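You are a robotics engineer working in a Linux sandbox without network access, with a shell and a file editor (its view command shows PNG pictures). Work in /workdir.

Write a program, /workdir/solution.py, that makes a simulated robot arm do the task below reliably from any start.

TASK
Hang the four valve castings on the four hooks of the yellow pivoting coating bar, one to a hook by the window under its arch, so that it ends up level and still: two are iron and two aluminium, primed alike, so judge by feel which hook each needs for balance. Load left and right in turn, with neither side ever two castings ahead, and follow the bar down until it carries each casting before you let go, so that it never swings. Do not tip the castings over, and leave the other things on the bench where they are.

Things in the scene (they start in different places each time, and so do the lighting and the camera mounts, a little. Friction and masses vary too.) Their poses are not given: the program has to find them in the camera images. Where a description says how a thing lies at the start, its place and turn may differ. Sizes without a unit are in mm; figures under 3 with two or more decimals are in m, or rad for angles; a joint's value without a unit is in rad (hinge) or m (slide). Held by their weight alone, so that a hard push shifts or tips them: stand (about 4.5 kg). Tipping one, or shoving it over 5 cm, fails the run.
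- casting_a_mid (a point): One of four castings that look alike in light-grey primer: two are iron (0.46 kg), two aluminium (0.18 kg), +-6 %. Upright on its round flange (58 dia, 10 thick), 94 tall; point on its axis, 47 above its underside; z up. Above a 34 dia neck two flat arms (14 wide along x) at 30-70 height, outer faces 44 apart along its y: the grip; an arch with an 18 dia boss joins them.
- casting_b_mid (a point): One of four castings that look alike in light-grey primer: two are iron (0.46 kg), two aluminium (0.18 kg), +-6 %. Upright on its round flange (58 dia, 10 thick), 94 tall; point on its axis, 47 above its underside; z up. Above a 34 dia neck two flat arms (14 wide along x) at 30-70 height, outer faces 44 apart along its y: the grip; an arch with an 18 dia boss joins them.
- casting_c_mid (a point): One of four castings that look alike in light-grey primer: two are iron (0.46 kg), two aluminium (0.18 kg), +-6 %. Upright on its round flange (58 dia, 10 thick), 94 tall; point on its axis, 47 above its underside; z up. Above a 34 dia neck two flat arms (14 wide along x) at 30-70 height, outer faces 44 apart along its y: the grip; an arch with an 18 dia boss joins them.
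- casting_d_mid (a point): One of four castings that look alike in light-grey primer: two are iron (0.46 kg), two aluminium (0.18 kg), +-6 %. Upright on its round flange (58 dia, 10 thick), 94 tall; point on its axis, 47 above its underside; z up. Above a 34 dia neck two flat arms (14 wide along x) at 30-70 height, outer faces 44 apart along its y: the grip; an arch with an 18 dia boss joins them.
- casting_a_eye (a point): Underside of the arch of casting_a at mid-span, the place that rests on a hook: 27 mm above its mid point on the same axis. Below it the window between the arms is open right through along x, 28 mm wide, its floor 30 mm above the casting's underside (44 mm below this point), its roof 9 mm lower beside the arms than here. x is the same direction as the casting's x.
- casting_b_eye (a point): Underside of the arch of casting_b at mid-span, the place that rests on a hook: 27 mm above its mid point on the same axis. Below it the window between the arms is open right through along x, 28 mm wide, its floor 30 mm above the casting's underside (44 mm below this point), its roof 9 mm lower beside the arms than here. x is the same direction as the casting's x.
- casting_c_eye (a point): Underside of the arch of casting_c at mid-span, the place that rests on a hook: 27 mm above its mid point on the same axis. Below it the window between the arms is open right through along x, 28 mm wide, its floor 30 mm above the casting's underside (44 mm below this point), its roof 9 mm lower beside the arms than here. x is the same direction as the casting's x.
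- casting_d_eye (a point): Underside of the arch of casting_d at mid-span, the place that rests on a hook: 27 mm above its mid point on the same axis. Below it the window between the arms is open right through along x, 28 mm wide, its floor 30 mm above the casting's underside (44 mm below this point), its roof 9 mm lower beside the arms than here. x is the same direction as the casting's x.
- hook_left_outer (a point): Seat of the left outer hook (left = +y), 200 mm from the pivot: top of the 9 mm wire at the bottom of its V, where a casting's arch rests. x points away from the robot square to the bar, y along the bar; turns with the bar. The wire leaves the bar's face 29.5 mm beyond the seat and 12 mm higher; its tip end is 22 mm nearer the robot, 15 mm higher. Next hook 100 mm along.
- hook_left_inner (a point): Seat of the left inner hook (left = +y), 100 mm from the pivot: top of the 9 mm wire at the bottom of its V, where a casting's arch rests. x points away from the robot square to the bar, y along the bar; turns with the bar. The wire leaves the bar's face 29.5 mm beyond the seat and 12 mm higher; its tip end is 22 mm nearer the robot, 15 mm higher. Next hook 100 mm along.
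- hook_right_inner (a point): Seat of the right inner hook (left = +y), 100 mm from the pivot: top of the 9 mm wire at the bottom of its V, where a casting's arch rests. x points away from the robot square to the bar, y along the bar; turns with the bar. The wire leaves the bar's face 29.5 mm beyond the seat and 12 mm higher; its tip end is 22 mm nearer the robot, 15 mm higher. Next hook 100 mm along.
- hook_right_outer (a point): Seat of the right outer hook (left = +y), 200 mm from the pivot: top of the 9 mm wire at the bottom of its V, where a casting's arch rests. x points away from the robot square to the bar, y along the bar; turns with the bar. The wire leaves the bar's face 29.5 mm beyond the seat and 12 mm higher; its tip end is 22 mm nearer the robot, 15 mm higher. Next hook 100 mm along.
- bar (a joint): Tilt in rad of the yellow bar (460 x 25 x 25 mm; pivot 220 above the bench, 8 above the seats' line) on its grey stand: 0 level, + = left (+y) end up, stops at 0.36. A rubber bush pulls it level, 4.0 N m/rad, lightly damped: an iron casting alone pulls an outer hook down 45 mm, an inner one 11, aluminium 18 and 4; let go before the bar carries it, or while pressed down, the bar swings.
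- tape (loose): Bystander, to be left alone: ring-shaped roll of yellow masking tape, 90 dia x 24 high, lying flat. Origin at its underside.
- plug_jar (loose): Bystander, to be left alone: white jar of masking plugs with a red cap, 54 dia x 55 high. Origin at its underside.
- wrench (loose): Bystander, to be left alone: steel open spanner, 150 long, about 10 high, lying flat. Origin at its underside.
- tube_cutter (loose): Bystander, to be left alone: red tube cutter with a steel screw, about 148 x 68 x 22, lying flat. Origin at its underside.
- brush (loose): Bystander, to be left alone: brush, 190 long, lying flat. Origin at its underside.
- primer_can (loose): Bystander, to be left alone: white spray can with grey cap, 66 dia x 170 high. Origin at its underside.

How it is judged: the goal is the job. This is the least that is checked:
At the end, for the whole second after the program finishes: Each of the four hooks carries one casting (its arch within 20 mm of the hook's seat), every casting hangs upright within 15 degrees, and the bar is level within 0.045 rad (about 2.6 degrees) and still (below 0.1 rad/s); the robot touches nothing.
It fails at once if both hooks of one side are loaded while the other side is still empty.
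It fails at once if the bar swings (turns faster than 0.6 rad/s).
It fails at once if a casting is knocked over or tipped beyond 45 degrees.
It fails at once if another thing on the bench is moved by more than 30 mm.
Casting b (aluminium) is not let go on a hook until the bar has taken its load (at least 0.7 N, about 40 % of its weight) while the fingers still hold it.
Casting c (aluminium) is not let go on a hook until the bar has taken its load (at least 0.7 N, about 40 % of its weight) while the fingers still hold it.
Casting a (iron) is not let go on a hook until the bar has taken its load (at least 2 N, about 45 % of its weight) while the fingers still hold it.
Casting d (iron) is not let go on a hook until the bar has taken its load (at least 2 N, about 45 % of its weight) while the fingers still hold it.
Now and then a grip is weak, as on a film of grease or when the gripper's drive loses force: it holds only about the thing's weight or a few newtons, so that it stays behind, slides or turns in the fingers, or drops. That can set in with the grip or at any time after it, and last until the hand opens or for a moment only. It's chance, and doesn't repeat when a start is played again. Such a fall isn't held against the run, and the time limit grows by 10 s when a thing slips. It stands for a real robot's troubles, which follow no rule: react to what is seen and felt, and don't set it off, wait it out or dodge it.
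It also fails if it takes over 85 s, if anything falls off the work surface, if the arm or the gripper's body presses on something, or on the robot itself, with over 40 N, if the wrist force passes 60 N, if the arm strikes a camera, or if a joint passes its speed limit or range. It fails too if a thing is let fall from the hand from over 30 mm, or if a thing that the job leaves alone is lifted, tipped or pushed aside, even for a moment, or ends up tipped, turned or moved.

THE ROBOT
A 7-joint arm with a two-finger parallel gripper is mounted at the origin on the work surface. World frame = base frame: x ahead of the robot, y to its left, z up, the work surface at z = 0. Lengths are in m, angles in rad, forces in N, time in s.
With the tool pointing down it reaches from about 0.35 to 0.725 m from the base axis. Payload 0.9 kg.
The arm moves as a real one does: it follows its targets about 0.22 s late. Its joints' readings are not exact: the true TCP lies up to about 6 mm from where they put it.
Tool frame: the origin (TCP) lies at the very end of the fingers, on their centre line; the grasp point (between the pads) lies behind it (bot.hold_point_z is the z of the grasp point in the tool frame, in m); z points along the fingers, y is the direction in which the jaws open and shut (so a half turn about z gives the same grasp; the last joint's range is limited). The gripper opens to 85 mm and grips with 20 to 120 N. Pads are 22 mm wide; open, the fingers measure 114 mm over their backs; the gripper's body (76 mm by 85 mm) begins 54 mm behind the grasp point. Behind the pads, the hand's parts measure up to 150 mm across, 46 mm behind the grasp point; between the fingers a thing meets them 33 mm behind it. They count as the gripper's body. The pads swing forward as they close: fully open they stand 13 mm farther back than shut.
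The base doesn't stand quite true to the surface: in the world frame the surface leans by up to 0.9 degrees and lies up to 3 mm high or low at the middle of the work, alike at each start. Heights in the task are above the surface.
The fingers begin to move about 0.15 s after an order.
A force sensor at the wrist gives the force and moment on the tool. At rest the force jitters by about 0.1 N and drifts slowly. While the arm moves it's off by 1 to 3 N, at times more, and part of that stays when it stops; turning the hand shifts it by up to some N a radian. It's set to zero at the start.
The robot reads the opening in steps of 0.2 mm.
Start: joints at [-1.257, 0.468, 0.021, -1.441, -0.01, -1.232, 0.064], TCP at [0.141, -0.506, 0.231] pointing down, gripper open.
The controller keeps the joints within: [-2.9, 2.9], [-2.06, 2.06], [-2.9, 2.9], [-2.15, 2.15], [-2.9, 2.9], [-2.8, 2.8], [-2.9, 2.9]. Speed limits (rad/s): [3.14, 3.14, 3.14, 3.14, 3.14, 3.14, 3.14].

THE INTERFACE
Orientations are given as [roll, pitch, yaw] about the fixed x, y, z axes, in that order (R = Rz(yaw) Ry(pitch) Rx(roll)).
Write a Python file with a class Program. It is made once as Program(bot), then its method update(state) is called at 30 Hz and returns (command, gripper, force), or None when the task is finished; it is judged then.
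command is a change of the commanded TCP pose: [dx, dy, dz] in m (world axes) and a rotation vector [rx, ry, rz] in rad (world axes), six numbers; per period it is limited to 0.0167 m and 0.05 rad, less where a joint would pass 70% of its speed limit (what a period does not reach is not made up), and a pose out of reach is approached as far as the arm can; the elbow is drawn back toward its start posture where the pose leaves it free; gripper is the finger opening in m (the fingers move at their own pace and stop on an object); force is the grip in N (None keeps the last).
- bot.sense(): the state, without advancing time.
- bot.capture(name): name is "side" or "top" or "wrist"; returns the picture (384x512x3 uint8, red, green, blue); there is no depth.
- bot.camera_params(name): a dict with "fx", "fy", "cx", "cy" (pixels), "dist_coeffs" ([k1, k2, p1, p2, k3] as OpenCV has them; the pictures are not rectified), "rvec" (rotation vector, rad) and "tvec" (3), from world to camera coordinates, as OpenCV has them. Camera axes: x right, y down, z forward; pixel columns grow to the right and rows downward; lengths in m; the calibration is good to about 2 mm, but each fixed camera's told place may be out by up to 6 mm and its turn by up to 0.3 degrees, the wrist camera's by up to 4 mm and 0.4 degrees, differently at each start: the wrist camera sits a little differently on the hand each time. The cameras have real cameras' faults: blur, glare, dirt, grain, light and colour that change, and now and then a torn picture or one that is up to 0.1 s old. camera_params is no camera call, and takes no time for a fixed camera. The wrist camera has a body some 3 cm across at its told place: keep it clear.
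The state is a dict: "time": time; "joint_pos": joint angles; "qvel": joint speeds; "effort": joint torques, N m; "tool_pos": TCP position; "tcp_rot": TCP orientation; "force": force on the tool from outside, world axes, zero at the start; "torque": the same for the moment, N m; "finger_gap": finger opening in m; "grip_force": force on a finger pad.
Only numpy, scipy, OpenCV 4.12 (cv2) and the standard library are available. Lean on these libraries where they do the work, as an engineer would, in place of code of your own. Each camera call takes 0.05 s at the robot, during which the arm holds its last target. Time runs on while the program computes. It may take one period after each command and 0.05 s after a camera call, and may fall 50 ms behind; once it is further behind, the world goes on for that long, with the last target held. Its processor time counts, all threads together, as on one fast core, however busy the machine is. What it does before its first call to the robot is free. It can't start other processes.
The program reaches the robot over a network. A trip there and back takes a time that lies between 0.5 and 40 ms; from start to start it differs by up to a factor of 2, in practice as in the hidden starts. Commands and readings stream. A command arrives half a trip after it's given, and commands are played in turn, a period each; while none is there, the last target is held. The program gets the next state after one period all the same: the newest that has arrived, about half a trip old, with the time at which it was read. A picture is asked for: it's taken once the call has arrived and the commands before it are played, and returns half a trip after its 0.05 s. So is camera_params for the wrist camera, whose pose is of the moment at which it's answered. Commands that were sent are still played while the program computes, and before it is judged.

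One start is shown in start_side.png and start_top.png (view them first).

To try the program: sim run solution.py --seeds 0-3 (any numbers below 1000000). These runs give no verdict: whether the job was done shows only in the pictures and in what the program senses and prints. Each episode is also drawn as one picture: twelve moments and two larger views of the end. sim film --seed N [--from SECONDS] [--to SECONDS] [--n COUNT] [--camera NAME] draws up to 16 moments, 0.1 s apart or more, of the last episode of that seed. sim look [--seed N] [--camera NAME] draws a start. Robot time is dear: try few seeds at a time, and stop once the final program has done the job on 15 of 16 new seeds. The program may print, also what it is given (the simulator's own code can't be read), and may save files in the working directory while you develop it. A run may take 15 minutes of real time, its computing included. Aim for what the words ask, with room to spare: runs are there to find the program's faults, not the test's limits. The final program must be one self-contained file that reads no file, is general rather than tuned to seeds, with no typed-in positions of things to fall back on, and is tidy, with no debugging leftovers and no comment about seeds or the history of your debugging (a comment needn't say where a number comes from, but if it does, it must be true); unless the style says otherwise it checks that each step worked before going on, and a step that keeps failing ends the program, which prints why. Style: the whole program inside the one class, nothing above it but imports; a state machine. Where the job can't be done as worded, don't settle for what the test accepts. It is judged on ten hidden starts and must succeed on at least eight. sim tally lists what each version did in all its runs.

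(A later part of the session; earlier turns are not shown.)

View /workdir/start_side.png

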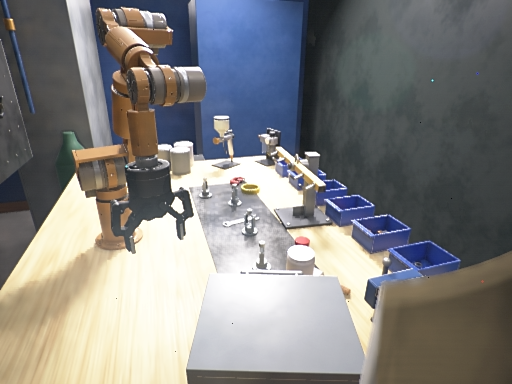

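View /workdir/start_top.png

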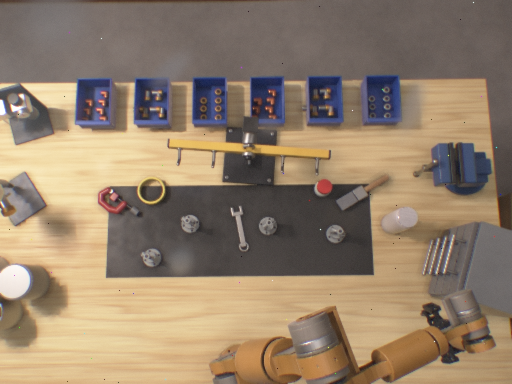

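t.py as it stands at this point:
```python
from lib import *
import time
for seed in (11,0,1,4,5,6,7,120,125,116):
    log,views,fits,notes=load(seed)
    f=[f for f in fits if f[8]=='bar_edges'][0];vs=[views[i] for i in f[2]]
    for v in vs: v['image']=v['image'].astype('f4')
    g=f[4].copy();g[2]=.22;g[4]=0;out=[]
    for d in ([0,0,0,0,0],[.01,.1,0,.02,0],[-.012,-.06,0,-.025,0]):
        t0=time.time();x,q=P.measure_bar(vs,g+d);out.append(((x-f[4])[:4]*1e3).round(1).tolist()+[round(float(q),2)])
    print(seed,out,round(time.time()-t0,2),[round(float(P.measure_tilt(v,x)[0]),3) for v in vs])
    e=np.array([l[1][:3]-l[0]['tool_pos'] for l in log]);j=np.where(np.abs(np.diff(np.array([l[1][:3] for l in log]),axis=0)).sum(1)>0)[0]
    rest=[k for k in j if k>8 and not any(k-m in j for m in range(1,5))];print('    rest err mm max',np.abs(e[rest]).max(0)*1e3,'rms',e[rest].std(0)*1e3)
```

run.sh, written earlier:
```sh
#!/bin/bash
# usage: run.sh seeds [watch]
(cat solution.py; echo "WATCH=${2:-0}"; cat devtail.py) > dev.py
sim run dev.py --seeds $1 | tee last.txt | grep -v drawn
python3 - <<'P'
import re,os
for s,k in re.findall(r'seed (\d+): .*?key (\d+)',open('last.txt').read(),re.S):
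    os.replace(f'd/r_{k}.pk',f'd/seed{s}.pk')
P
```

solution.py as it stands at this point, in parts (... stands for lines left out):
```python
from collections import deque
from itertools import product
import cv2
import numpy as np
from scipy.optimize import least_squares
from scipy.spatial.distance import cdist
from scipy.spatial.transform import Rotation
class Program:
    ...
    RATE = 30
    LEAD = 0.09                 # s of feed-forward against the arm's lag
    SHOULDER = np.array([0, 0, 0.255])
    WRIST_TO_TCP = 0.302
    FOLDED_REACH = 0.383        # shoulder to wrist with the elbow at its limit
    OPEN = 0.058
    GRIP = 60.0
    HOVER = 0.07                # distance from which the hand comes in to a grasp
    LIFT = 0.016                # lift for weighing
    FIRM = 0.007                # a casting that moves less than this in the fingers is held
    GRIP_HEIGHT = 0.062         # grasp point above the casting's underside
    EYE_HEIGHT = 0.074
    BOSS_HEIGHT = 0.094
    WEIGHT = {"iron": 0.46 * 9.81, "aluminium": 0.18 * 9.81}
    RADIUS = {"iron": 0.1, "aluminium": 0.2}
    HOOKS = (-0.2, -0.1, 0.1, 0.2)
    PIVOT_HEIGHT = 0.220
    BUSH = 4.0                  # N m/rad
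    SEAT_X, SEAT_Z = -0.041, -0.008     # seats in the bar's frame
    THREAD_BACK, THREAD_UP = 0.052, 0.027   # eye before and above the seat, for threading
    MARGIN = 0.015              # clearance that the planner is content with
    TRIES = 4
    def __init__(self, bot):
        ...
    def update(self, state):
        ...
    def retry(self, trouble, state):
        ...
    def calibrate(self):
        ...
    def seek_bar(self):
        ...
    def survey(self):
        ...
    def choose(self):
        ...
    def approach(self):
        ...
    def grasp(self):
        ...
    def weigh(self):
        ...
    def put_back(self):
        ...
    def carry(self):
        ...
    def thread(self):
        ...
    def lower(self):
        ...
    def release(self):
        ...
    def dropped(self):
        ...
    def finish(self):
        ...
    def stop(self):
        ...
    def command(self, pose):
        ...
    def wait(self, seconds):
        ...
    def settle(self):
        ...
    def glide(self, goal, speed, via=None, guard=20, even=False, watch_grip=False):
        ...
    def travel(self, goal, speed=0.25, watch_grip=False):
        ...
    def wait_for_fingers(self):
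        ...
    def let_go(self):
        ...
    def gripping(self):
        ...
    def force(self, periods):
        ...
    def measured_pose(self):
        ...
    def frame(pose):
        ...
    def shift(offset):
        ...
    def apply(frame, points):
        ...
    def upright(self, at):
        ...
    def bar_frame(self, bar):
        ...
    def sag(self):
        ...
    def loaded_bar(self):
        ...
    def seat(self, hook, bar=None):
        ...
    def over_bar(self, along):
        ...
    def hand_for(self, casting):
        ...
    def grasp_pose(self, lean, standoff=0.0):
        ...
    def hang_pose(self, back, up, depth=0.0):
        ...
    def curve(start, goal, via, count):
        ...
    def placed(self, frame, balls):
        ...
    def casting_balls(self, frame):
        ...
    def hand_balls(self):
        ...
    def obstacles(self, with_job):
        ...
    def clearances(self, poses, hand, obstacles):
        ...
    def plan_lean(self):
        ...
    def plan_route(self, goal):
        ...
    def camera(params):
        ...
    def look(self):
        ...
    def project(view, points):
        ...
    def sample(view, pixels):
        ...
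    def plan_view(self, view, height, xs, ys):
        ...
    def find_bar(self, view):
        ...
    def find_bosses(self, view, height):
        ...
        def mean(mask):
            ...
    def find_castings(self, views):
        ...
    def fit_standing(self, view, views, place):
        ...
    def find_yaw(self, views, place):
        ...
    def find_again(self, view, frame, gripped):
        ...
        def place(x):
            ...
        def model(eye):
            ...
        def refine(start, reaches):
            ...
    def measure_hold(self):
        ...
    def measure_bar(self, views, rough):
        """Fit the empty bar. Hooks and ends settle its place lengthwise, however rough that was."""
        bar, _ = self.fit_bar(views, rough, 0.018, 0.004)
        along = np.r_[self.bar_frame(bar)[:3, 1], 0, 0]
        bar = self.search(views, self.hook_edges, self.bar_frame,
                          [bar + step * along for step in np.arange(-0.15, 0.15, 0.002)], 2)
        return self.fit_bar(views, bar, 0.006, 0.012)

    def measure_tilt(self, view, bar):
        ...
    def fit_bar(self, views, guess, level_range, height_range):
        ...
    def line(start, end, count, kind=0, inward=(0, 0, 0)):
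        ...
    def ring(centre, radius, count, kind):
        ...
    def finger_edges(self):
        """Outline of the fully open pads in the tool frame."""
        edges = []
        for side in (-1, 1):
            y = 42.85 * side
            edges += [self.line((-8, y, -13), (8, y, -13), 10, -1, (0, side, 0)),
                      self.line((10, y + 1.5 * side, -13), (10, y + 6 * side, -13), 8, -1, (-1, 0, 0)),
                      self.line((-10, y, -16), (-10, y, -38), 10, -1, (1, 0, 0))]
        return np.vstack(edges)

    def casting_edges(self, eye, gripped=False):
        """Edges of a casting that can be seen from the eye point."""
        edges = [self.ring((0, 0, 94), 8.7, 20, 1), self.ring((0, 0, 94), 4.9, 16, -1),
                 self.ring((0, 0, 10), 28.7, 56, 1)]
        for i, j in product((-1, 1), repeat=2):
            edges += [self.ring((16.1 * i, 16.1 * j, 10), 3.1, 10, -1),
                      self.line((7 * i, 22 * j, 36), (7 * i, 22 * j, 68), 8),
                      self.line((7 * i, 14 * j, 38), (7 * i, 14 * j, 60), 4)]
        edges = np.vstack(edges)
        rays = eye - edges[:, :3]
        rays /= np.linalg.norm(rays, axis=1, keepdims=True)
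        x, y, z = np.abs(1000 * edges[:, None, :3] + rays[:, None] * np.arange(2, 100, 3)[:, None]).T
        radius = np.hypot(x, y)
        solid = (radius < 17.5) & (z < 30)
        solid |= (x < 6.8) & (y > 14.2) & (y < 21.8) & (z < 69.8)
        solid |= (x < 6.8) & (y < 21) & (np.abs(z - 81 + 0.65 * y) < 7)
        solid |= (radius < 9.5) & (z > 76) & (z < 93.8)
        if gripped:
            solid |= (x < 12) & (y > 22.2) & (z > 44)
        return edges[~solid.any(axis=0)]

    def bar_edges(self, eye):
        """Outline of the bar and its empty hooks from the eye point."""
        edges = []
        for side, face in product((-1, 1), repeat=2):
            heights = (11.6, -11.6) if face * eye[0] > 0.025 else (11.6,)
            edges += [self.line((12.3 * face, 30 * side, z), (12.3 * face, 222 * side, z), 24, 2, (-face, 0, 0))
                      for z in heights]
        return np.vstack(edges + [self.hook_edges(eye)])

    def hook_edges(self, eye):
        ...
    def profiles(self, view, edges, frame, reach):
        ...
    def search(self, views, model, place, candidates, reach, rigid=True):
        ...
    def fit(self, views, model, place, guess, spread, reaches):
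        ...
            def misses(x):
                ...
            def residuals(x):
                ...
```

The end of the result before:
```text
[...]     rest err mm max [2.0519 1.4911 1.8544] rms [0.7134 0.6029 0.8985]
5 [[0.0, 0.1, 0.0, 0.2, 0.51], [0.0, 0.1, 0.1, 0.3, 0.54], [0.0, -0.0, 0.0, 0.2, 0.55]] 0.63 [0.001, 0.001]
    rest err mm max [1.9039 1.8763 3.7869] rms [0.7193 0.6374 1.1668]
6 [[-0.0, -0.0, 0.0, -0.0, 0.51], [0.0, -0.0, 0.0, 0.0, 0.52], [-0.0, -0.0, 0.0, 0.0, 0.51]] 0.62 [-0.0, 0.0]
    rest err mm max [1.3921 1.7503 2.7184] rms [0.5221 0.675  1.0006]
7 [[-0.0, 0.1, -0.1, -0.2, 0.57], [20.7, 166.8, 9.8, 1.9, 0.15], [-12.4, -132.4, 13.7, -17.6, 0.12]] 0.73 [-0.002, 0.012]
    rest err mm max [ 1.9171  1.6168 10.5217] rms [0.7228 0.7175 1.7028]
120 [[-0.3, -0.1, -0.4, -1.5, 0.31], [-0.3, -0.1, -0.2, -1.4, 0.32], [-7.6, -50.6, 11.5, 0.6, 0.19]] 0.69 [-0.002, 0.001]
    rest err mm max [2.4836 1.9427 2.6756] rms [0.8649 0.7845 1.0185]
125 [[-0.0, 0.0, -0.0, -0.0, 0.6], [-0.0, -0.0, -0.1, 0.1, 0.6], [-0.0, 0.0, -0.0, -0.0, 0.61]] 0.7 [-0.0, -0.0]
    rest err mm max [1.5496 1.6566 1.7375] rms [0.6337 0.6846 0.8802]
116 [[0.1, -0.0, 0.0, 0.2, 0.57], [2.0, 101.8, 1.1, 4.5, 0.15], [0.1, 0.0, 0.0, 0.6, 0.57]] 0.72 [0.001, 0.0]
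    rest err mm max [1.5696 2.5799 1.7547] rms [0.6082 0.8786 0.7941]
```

```bash
cd /workdir; python3 - <<'E'
s=open('solution.py').read()
def rep(a,b):
    global s
    assert a in s,a
    s=s.replace(a,b)
rep("        bar, _ = self.fit_bar(views, rough, 0.018, 0.004)\n","        bar, _ = self.fit(views, self.side_edges, self.bar_frame, rough,\n                          [0.01, 1e-4, 0.001, 0.03, 1e-4], (36, 16, 6))\n")
rep('''        """Outline of the bar and its empty hooks from the eye point."""
''','''        return np.vstack([self.side_edges(eye), self.hook_edges(eye)])

    def side_edges(self, eye):
        """The bar's long edges that can be seen from the eye point."""
''')
rep("np.vstack(edges + [self.hook_edges(eye)])","np.vstack(edges)")
open('solution.py','w').write(s)
E
sed -i '/rest=/d;/e=np.array/d' t.py; python3 t.py; ./run.sh 11,0,200-205 0; python3 an.py 11 0 200 201 202 203 204 205
```

```text
11 [[4.2, 99.9, 1.0, 0.3, 0.51], [4.1, 99.9, 1.1, 0.3, 0.51], [-8.7, -199.8, 3.7, -0.3, 0.46]] 0.3 [-0.005, 0.001]
0 [[0.1, -0.1, -0.2, -0.4, 0.5], [0.1, -0.1, -0.2, -0.3, 0.5], [0.0, -0.1, -0.2, -0.1, 0.5]] 0.24 [-0.001, -0.004]
1 [[0.1, -0.6, -0.2, 0.3, 0.5], [-4.1, 96.3, 9.3, 92.0, 0.12], [-17.2, -6.6, 8.9, -101.5, 0.1]] 0.28 [-0.005, 0.0]
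4 [[-0.2, -1.2, 0.2, -0.7, 0.44], [-0.2, -1.2, 0.2, -0.9, 0.44], [-0.2, -1.3, 0.2, -0.6, 0.46]] 0.25 [-0.0, -0.0]
5 [[0.0, 0.1, 0.0, 0.3, 0.51], [0.0, 0.0, -0.0, 0.5, 0.52], [0.0, 0.1, 0.1, 0.4, 0.53]] 0.37 [-0.0, 0.0]
6 [[-0.0, -0.0, 0.1, -0.1, 0.5], [1.1, 104.0, 0.8, 79.1, 0.16], [-0.0, -0.0, 0.0, -0.2, 0.51]] 0.38 [-0.0, -0.0]
7 [[-0.0, 0.0, -0.2, -0.2, 0.57], [9.8, 1.5, 1.9, -49.9, 0.14], [-7.1, -4.7, 5.4, -95.0, 0.15]] 0.37 [0.006, 0.0]
120 [[-0.2, 0.1, 0.2, -1.1, 0.32], [-0.2, 0.0, -0.1, -1.1, 0.33], [-0.2, 0.1, 0.2, -1.0, 0.31]] 0.36 [0.0, -0.015]
125 [[-0.0, 0.0, -0.0, 0.1, 0.57], [-0.0, 0.0, 0.0, -0.0, 0.59], [-0.0, 0.0, -0.0, 0.1, 0.59]] 0.36 [-0.001, -0.001]
116 [[0.1, 0.0, 0.0, 0.7, 0.59], [8.3, 99.4, 4.4, -59.4, 0.13], [0.1, 0.0, -0.1, 0.4, 0.58]] 0.37 [0.0, 0.001]
seed 11: ran (68.33 s, 1.27 s of it while the program computed)
  peaks (forces smoothed over 0.04 s; joint_speed as a share of its limit): {'wrist_N': 29.29, 'joint_speed': 0.34}
  printed:
    key 1799227495346156075
    12.5 s: 4.31 N, iron
    24.4 s: 1.85 N, aluminium
    36.6 s: 4.76 N, iron
    44.5 s: 1.95 N, aluminium
    57.0 s: 4.65 N, iron
    67.0 s: four castings hung, bar still at -0.013 rad
seed 0: ran (59.08 s, 1.54 s of it while the program computed)
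  peaks (forces smoothed over 0.04 s; joint_speed as a share of its limit): {'wrist_N': 24.27, 'joint_speed': 0.37}
  printed:
    key 1799227495373705270
    12.7 s: 2.03 N, aluminium
    24.0 s: 1.95 N, aluminium
    36.1 s: 4.44 N, iron
    48.2 s: 4.38 N, iron
    57.8 s: four castings hung, bar still at 0.007 rad
seed 200: ran (59.21 s, 1.72 s of it while the program computed)
  peaks (forces smoothed over 0.04 s; joint_speed as a share of its limit): {'wrist_N': 24.63, 'joint_speed': 0.34}
  printed:
    key 1799227495404279197
    12.2 s: 4.73 N, iron
    24.0 s: 1.67 N, aluminium
    35.5 s: 2.09 N, aluminium
    47.8 s: 4.56 N, iron
    57.9 s: four castings hung, bar still at 0.015 rad
seed 201: ran (57.61 s, 1.5 s of it while the program computed)
  peaks (forces smoothed over 0.04 s; joint_speed as a share of its limit): {'wrist_N': 24.18, 'joint_speed': 0.36}
  printed:
    key 1799227495860331052
    11.4 s: 4.57 N, iron
    23.2 s: 4.74 N, iron
    35.1 s: 1.82 N, aluminium
    47.1 s: 1.91 N, aluminium
    56.3 s: four castings hung, bar still at 0.010 rad
seed 202: ran (67.9 s, 1.92 s of it while the program computed)
  peaks (forces smoothed over 0.04 s; joint_speed as a share of its limit): {'wrist_N': 24.0, 'joint_speed': 0.46}
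  printed:
    key 1799227586217690722
    11.9 s: 1.85 N, aluminium
    23.1 s: 1.76 N, aluminium
    34.2 s: 4.95 N, iron
    46.6 s: 4.70 N, iron
    49.2 s: casting slid in the fingers
    56.7 s: 4.53 N, iron
    66.6 s: four castings hung, bar still at 0.017 rad
seed 203: ran (57.25 s, 1.47 s of it while the program computed)
  peaks (forces smoothed over 0.04 s; joint_speed as a share of its limit): {'wrist_N': 27.31, 'joint_speed': 0.36}
  printed:
    key 1799227592230970422
    12.0 s: 1.62 N, aluminium
    23.1 s: 4.27 N, iron
    34.5 s: 4.10 N, iron
    46.7 s: 1.80 N, aluminium
    55.9 s: four castings hung, bar still at 0.008 rad
seed 204: ran (58.47 s, 1.35 s of it while the program computed)
  peaks (forces smoothed over 0.04 s; joint_speed as a share of its limit): {'wrist_N': 27.14, 'joint_speed': 0.35}
  printed:
    key 1799227594692633228
    11.6 s: 4.89 N, iron
    23.3 s: 4.78 N, iron
    35.6 s: 1.99 N, aluminium
    48.1 s: 1.73 N, aluminium
    57.1 s: four castings hung, bar still at -0.009 rad
seed 205: ran (57.19 s, 1.51 s of it while the program computed)
  peaks (forces smoothed over 0.04 s; joint_speed as a share of its limit): {'wrist_N': 30.91, 'joint_speed': 0.34}
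  printed:
    key 1799227608403108074
    11.6 s: 1.77 N, aluminium
    22.7 s: 4.29 N, iron
    34.7 s: 4.77 N, iron
    46.8 s: 1.92 N, aluminium
    55.9 s: four castings hung, bar still at 0.006 rad
8 run
seed 11 bar [ 0.5753  0.0181  0.2135 -0.0415 -0.0024] 0.66 lean [(0.24, 0.016), (0.12, 0.017), (0.0, 0.058), (0.0, 0.163), (0.0, 0.058)] route 0.0156
   cast q [0.59, 0.49, 0.38, 0.46, 0.42] yaw [-0.63, -0.1, 0.01, 0.28, -0.01] hold q [0.55, 0.5, 0.49, 0.51, 0.51, 0.44, 0.44, 0.53, 0.5] fingers 0.95
   hook -0.1 q 0.43 lower 2.4s end load [0.18 0.35 4.41] eye-seat [0.9 0.  2. ] rel q [0.65, 0.66] 
   hook +0.2 q 0.39 lower 1.8s end load [-0.5  -0.09  1.85] eye-seat [0.9 0.1 1.6] rel q [0.6, 0.59] 
   hook -0.2 q 0.67 lower 2.0s end load [-0.51  0.51  1.87] eye-seat [-0.1 -0.7  3.1] rel q [0.48, 0.52] 
   hook +0.1 q 0.57 lower 2.4s end load [-0.56  0.44  4.37] eye-seat [-0.3 -0.1  0.8] rel q [0.64, 0.6] 
seed 0 bar [ 0.6114 -0.083   0.2117 -0.0429 -0.0002] 0.56 lean [(0.12, 0.017), (0.0, 0.015), (0.0, 0.095), (0.0, 0.143)] route 0.0185
   cast q [0.4, 0.36, 0.37, 0.53] yaw [0.3, 0.33, 0.53, -0.16] hold q [0.51, 0.45, 0.48, 0.48, 0.44, 0.44, 0.52, 0.47] fingers 0.85
   hook -0.2 q 0.43 lower 1.6s end load [1.15 0.89 2.09] eye-seat [ 0.1 -2.   6.6] rel q [0.53, 0.52] 
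   hook +0.2 q 0.39 lower 2.2s end load [ 0.12 -0.16  1.7 ] eye-seat [ 0.3 -0.4  0.1] rel q [0.44, 0.45] 
   hook -0.1 q 0.44 lower 1.8s end load [0.31 2.56 4.56] eye-seat [ 0.8 -1.   6.2] rel q [0.48, 0.5] 
   hook +0.1 q 0.44 lower 2.1s end load [1.03 0.73 4.24] eye-seat [ 0.8 -0.5  3.3] rel q [0.54, 0.48] 
seed 200 bar [ 0.6593  0.0118  0.209  -0.0099  0.001 ] 0.47 lean [(0.0, 0.029), (0.0, 0.086), (0.0, 0.157), (0.0, 0.236)] route 0.02
   cast q [0.54, 0.61, 0.65, 0.52] yaw [0.32, 0.4, 0.41, -0.54] hold q [0.42, 0.44, 0.31, 0.41, 0.46, 0.43, 0.47, 0.37] fingers 0.72
   hook -0.1 q 0.45 lower 2.0s end load [-0.58  1.73  4.42] eye-seat [ 0.3 -0.8  5. ] rel q [0.49, 0.48] 
   hook +0.2 q 0.39 lower 1.9s end load [-0.2  -0.2   1.72] eye-seat [ 0.1 -0.2  3.1] rel q [0.4, 0.41] 
   hook -0.2 q 0.65 lower 1.4s end load [-0.52  1.23  1.89] eye-seat [ 0.3 -1.2  6.1] rel q [0.42, 0.35] 
   hook +0.1 q 0.76 lower 2.1s end load [-0.46 -1.21  4.45] eye-seat [-0.1 -0.3  4.2] rel q [0.41, 0.4] 
seed 201 bar [ 0.5924 -0.0186  0.2108  0.1676  0.0001] 0.49 lean [(0.0, 0.026), (0.04, 0.016), (0.0, 0.052), (0.0, 0.114)] route 0.0201
   cast q [0.49, 0.57, 0.59, 0.59] yaw [0.33, -0.02, 0.01, 0.33] hold q [0.64, 0.57, 0.61, 0.57, 0.6, 0.51, 0.49, 0.51] fingers 0.68
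   hook +0.1 q 0.46 lower 2.5s end load [-0.82  0.98  4.39] eye-seat [0.9 0.1 1.6] rel q [0.59, 0.54] 
   hook -0.1 q 0.47 lower 2.2s end load [-1.09  1.13  4.38] eye-seat [ 0.3 -0.1  3. ] rel q [0.58, 0.58] 
   hook +0.2 q 0.41 lower 2.1s end load [-0.23 -0.11  1.76] eye-seat [0.8 0.4 6.5] rel q [0.52, 0.48] 
   hook -0.2 q 0.60 lower 1.7s end load [-0.15  0.7   1.85] eye-seat [-0.6 -1.2  3. ] rel q [0.52, 0.54] 
seed 202 bar [ 0.6017 -0.0079  0.2124 -0.0038 -0.0001] 0.59 lean [(0.4, 0.016), (0.32, 0.017), (0.0, 0.083), (0.0, 0.096), (0.0, 0.097)] route 0.0131
   cast q [0.57, 0.57, 0.57, 0.62, 0.58] yaw [0.13, -0.01, 0.16, 0.44, 0.42] hold q [0.63, 0.63, 0.63, 0.59, 0.51, 0.5, 0.45, 0.18, 0.53, 0.48, 0.55] fingers 0.91
   hook -0.2 q 0.37 lower 1.7s end load [-0.6   0.55  1.64] eye-seat [ 0.4 -0.3  3.2] rel q [0.52, 0.51] 
   hook +0.2 q 0.37 lower 1.7s end load [-0.42 -0.79  1.75] eye-seat [0.5 0.2 1.4] rel q [0.61, 0.6] 
   hook -0.1 q 0.65 lower 2.0s end load [-0.5   1.95  4.73] eye-seat [ 0.2 -1.4  5.6] rel q [0.55, 0.5] 
   hook +0.1 q 0.61 lower 2.1s end load [-0.81 -1.66  4.25] eye-seat [0.2 0.5 3.5] rel q [0.49, 0.47] 
seed 203 bar [ 0.6019 -0.0756  0.2109 -0.1726  0.0001] 0.5 lean [(0.08, 0.017), (0.0, 0.049), (0.0, 0.062), (0.0, 0.201)] route 0.0183
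   cast q [0.53, 0.57, 0.65, 0.65] yaw [0.37, 0.16, -0.27, 0.58] hold q [0.47, 0.41, 0.51, 0.51, 0.56, 0.38, 0.47, 0.45] fingers 0.95
   hook -0.2 q 0.42 lower 1.4s end load [-0.32  1.37  1.71] eye-seat [ 0.4 -0.9  5.7] rel q [0.54, 0.56] 
   hook +0.1 q 0.40 lower 2.2s end load [-0.6  -0.34  4.26] eye-seat [ 0.4 -0.3  2.5] rel q [0.52, 0.5] 
   hook -0.1 q 0.55 lower 1.9s end load [-0.54 -0.3   4.03] eye-seat [ 0.2 -0.6  5.7] rel q [0.49, 0.5] 
   hook +0.2 q 0.48 lower 1.5s end load [-0.3   0.33  1.61] eye-seat [ 0.7 -0.5  3. ] rel q [0.47, 0.44] 
seed 204 bar [ 0.6519  0.0311  0.2091 -0.0827  0.0007] 0.53 lean [(0.0, 0.033), (0.0, 0.067), (0.0, 0.1), (0.0, 0.221)] route 0.0201
   cast q [0.6, 0.63, 0.62, 0.6] yaw [-0.43, -0.38, -0.45, -0.36] hold q [0.67, 0.58, 0.66, 0.54, 0.62, 0.49, 0.61, 0.51] fingers 0.93
   hook +0.1 q 0.63 lower 2.1s end load [-0.75 -0.02  4.49] eye-seat [0.6 0.1 3.6] rel q [0.41, 0.42] 
   hook -0.1 q 0.44 lower 2.5s end load [-0.81 -1.22  4.39] eye-seat [-0.2 -0.3  2.2] rel q [0.5, 0.49] 
   hook +0.2 q 0.61 lower 1.6s end load [-0.4  -0.39  1.94] eye-seat [ 0.3 -0.1  4.1] rel q [0.4, 0.41] 
   hook -0.2 q 0.45 lower 1.6s end load [-0.53  0.37  1.58] eye-seat [-0.4 -0.4  3.7] rel q [0.45, 0.45] 
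seed 205 bar [ 0.5826 -0.0094  0.2127 -0.1154 -0.0012] 0.49 lean [(0.12, 0.018), (0.0, 0.054), (0.0, 0.062), (0.0, 0.133)] route 0.0183
   cast q [0.4, 0.55, 0.6, 0.71] yaw [-0.13, -0.46, -0.15, 0.11] hold q [0.49, 0.45, 0.54, 0.5, 0.51, 0.46, 0.47, 0.47] fingers 0.78
   hook -0.2 q 0.59 lower 1.3s end load [0.34 0.8  1.67] eye-seat [ 0.6 -1.5  7.9] rel q [0.67, 0.66] 
   hook +0.1 q 0.48 lower 2.2s end load [-0.72 -0.29  4.19] eye-seat [ 0.7 -0.1  2.9] rel q [0.6, 0.55] 
   hook -0.1 q 0.60 lower 2.2s end load [-0.45  0.31  4.42] eye-seat [-0.1 -0.3  4.9] rel q [0.59, 0.52] 
   hook +0.2 q 0.54 lower 1.8s end load [-0.49  0.49  1.84] eye-seat [ 0.3 -0.3  4.1] rel q [0.51, 0.53]
```

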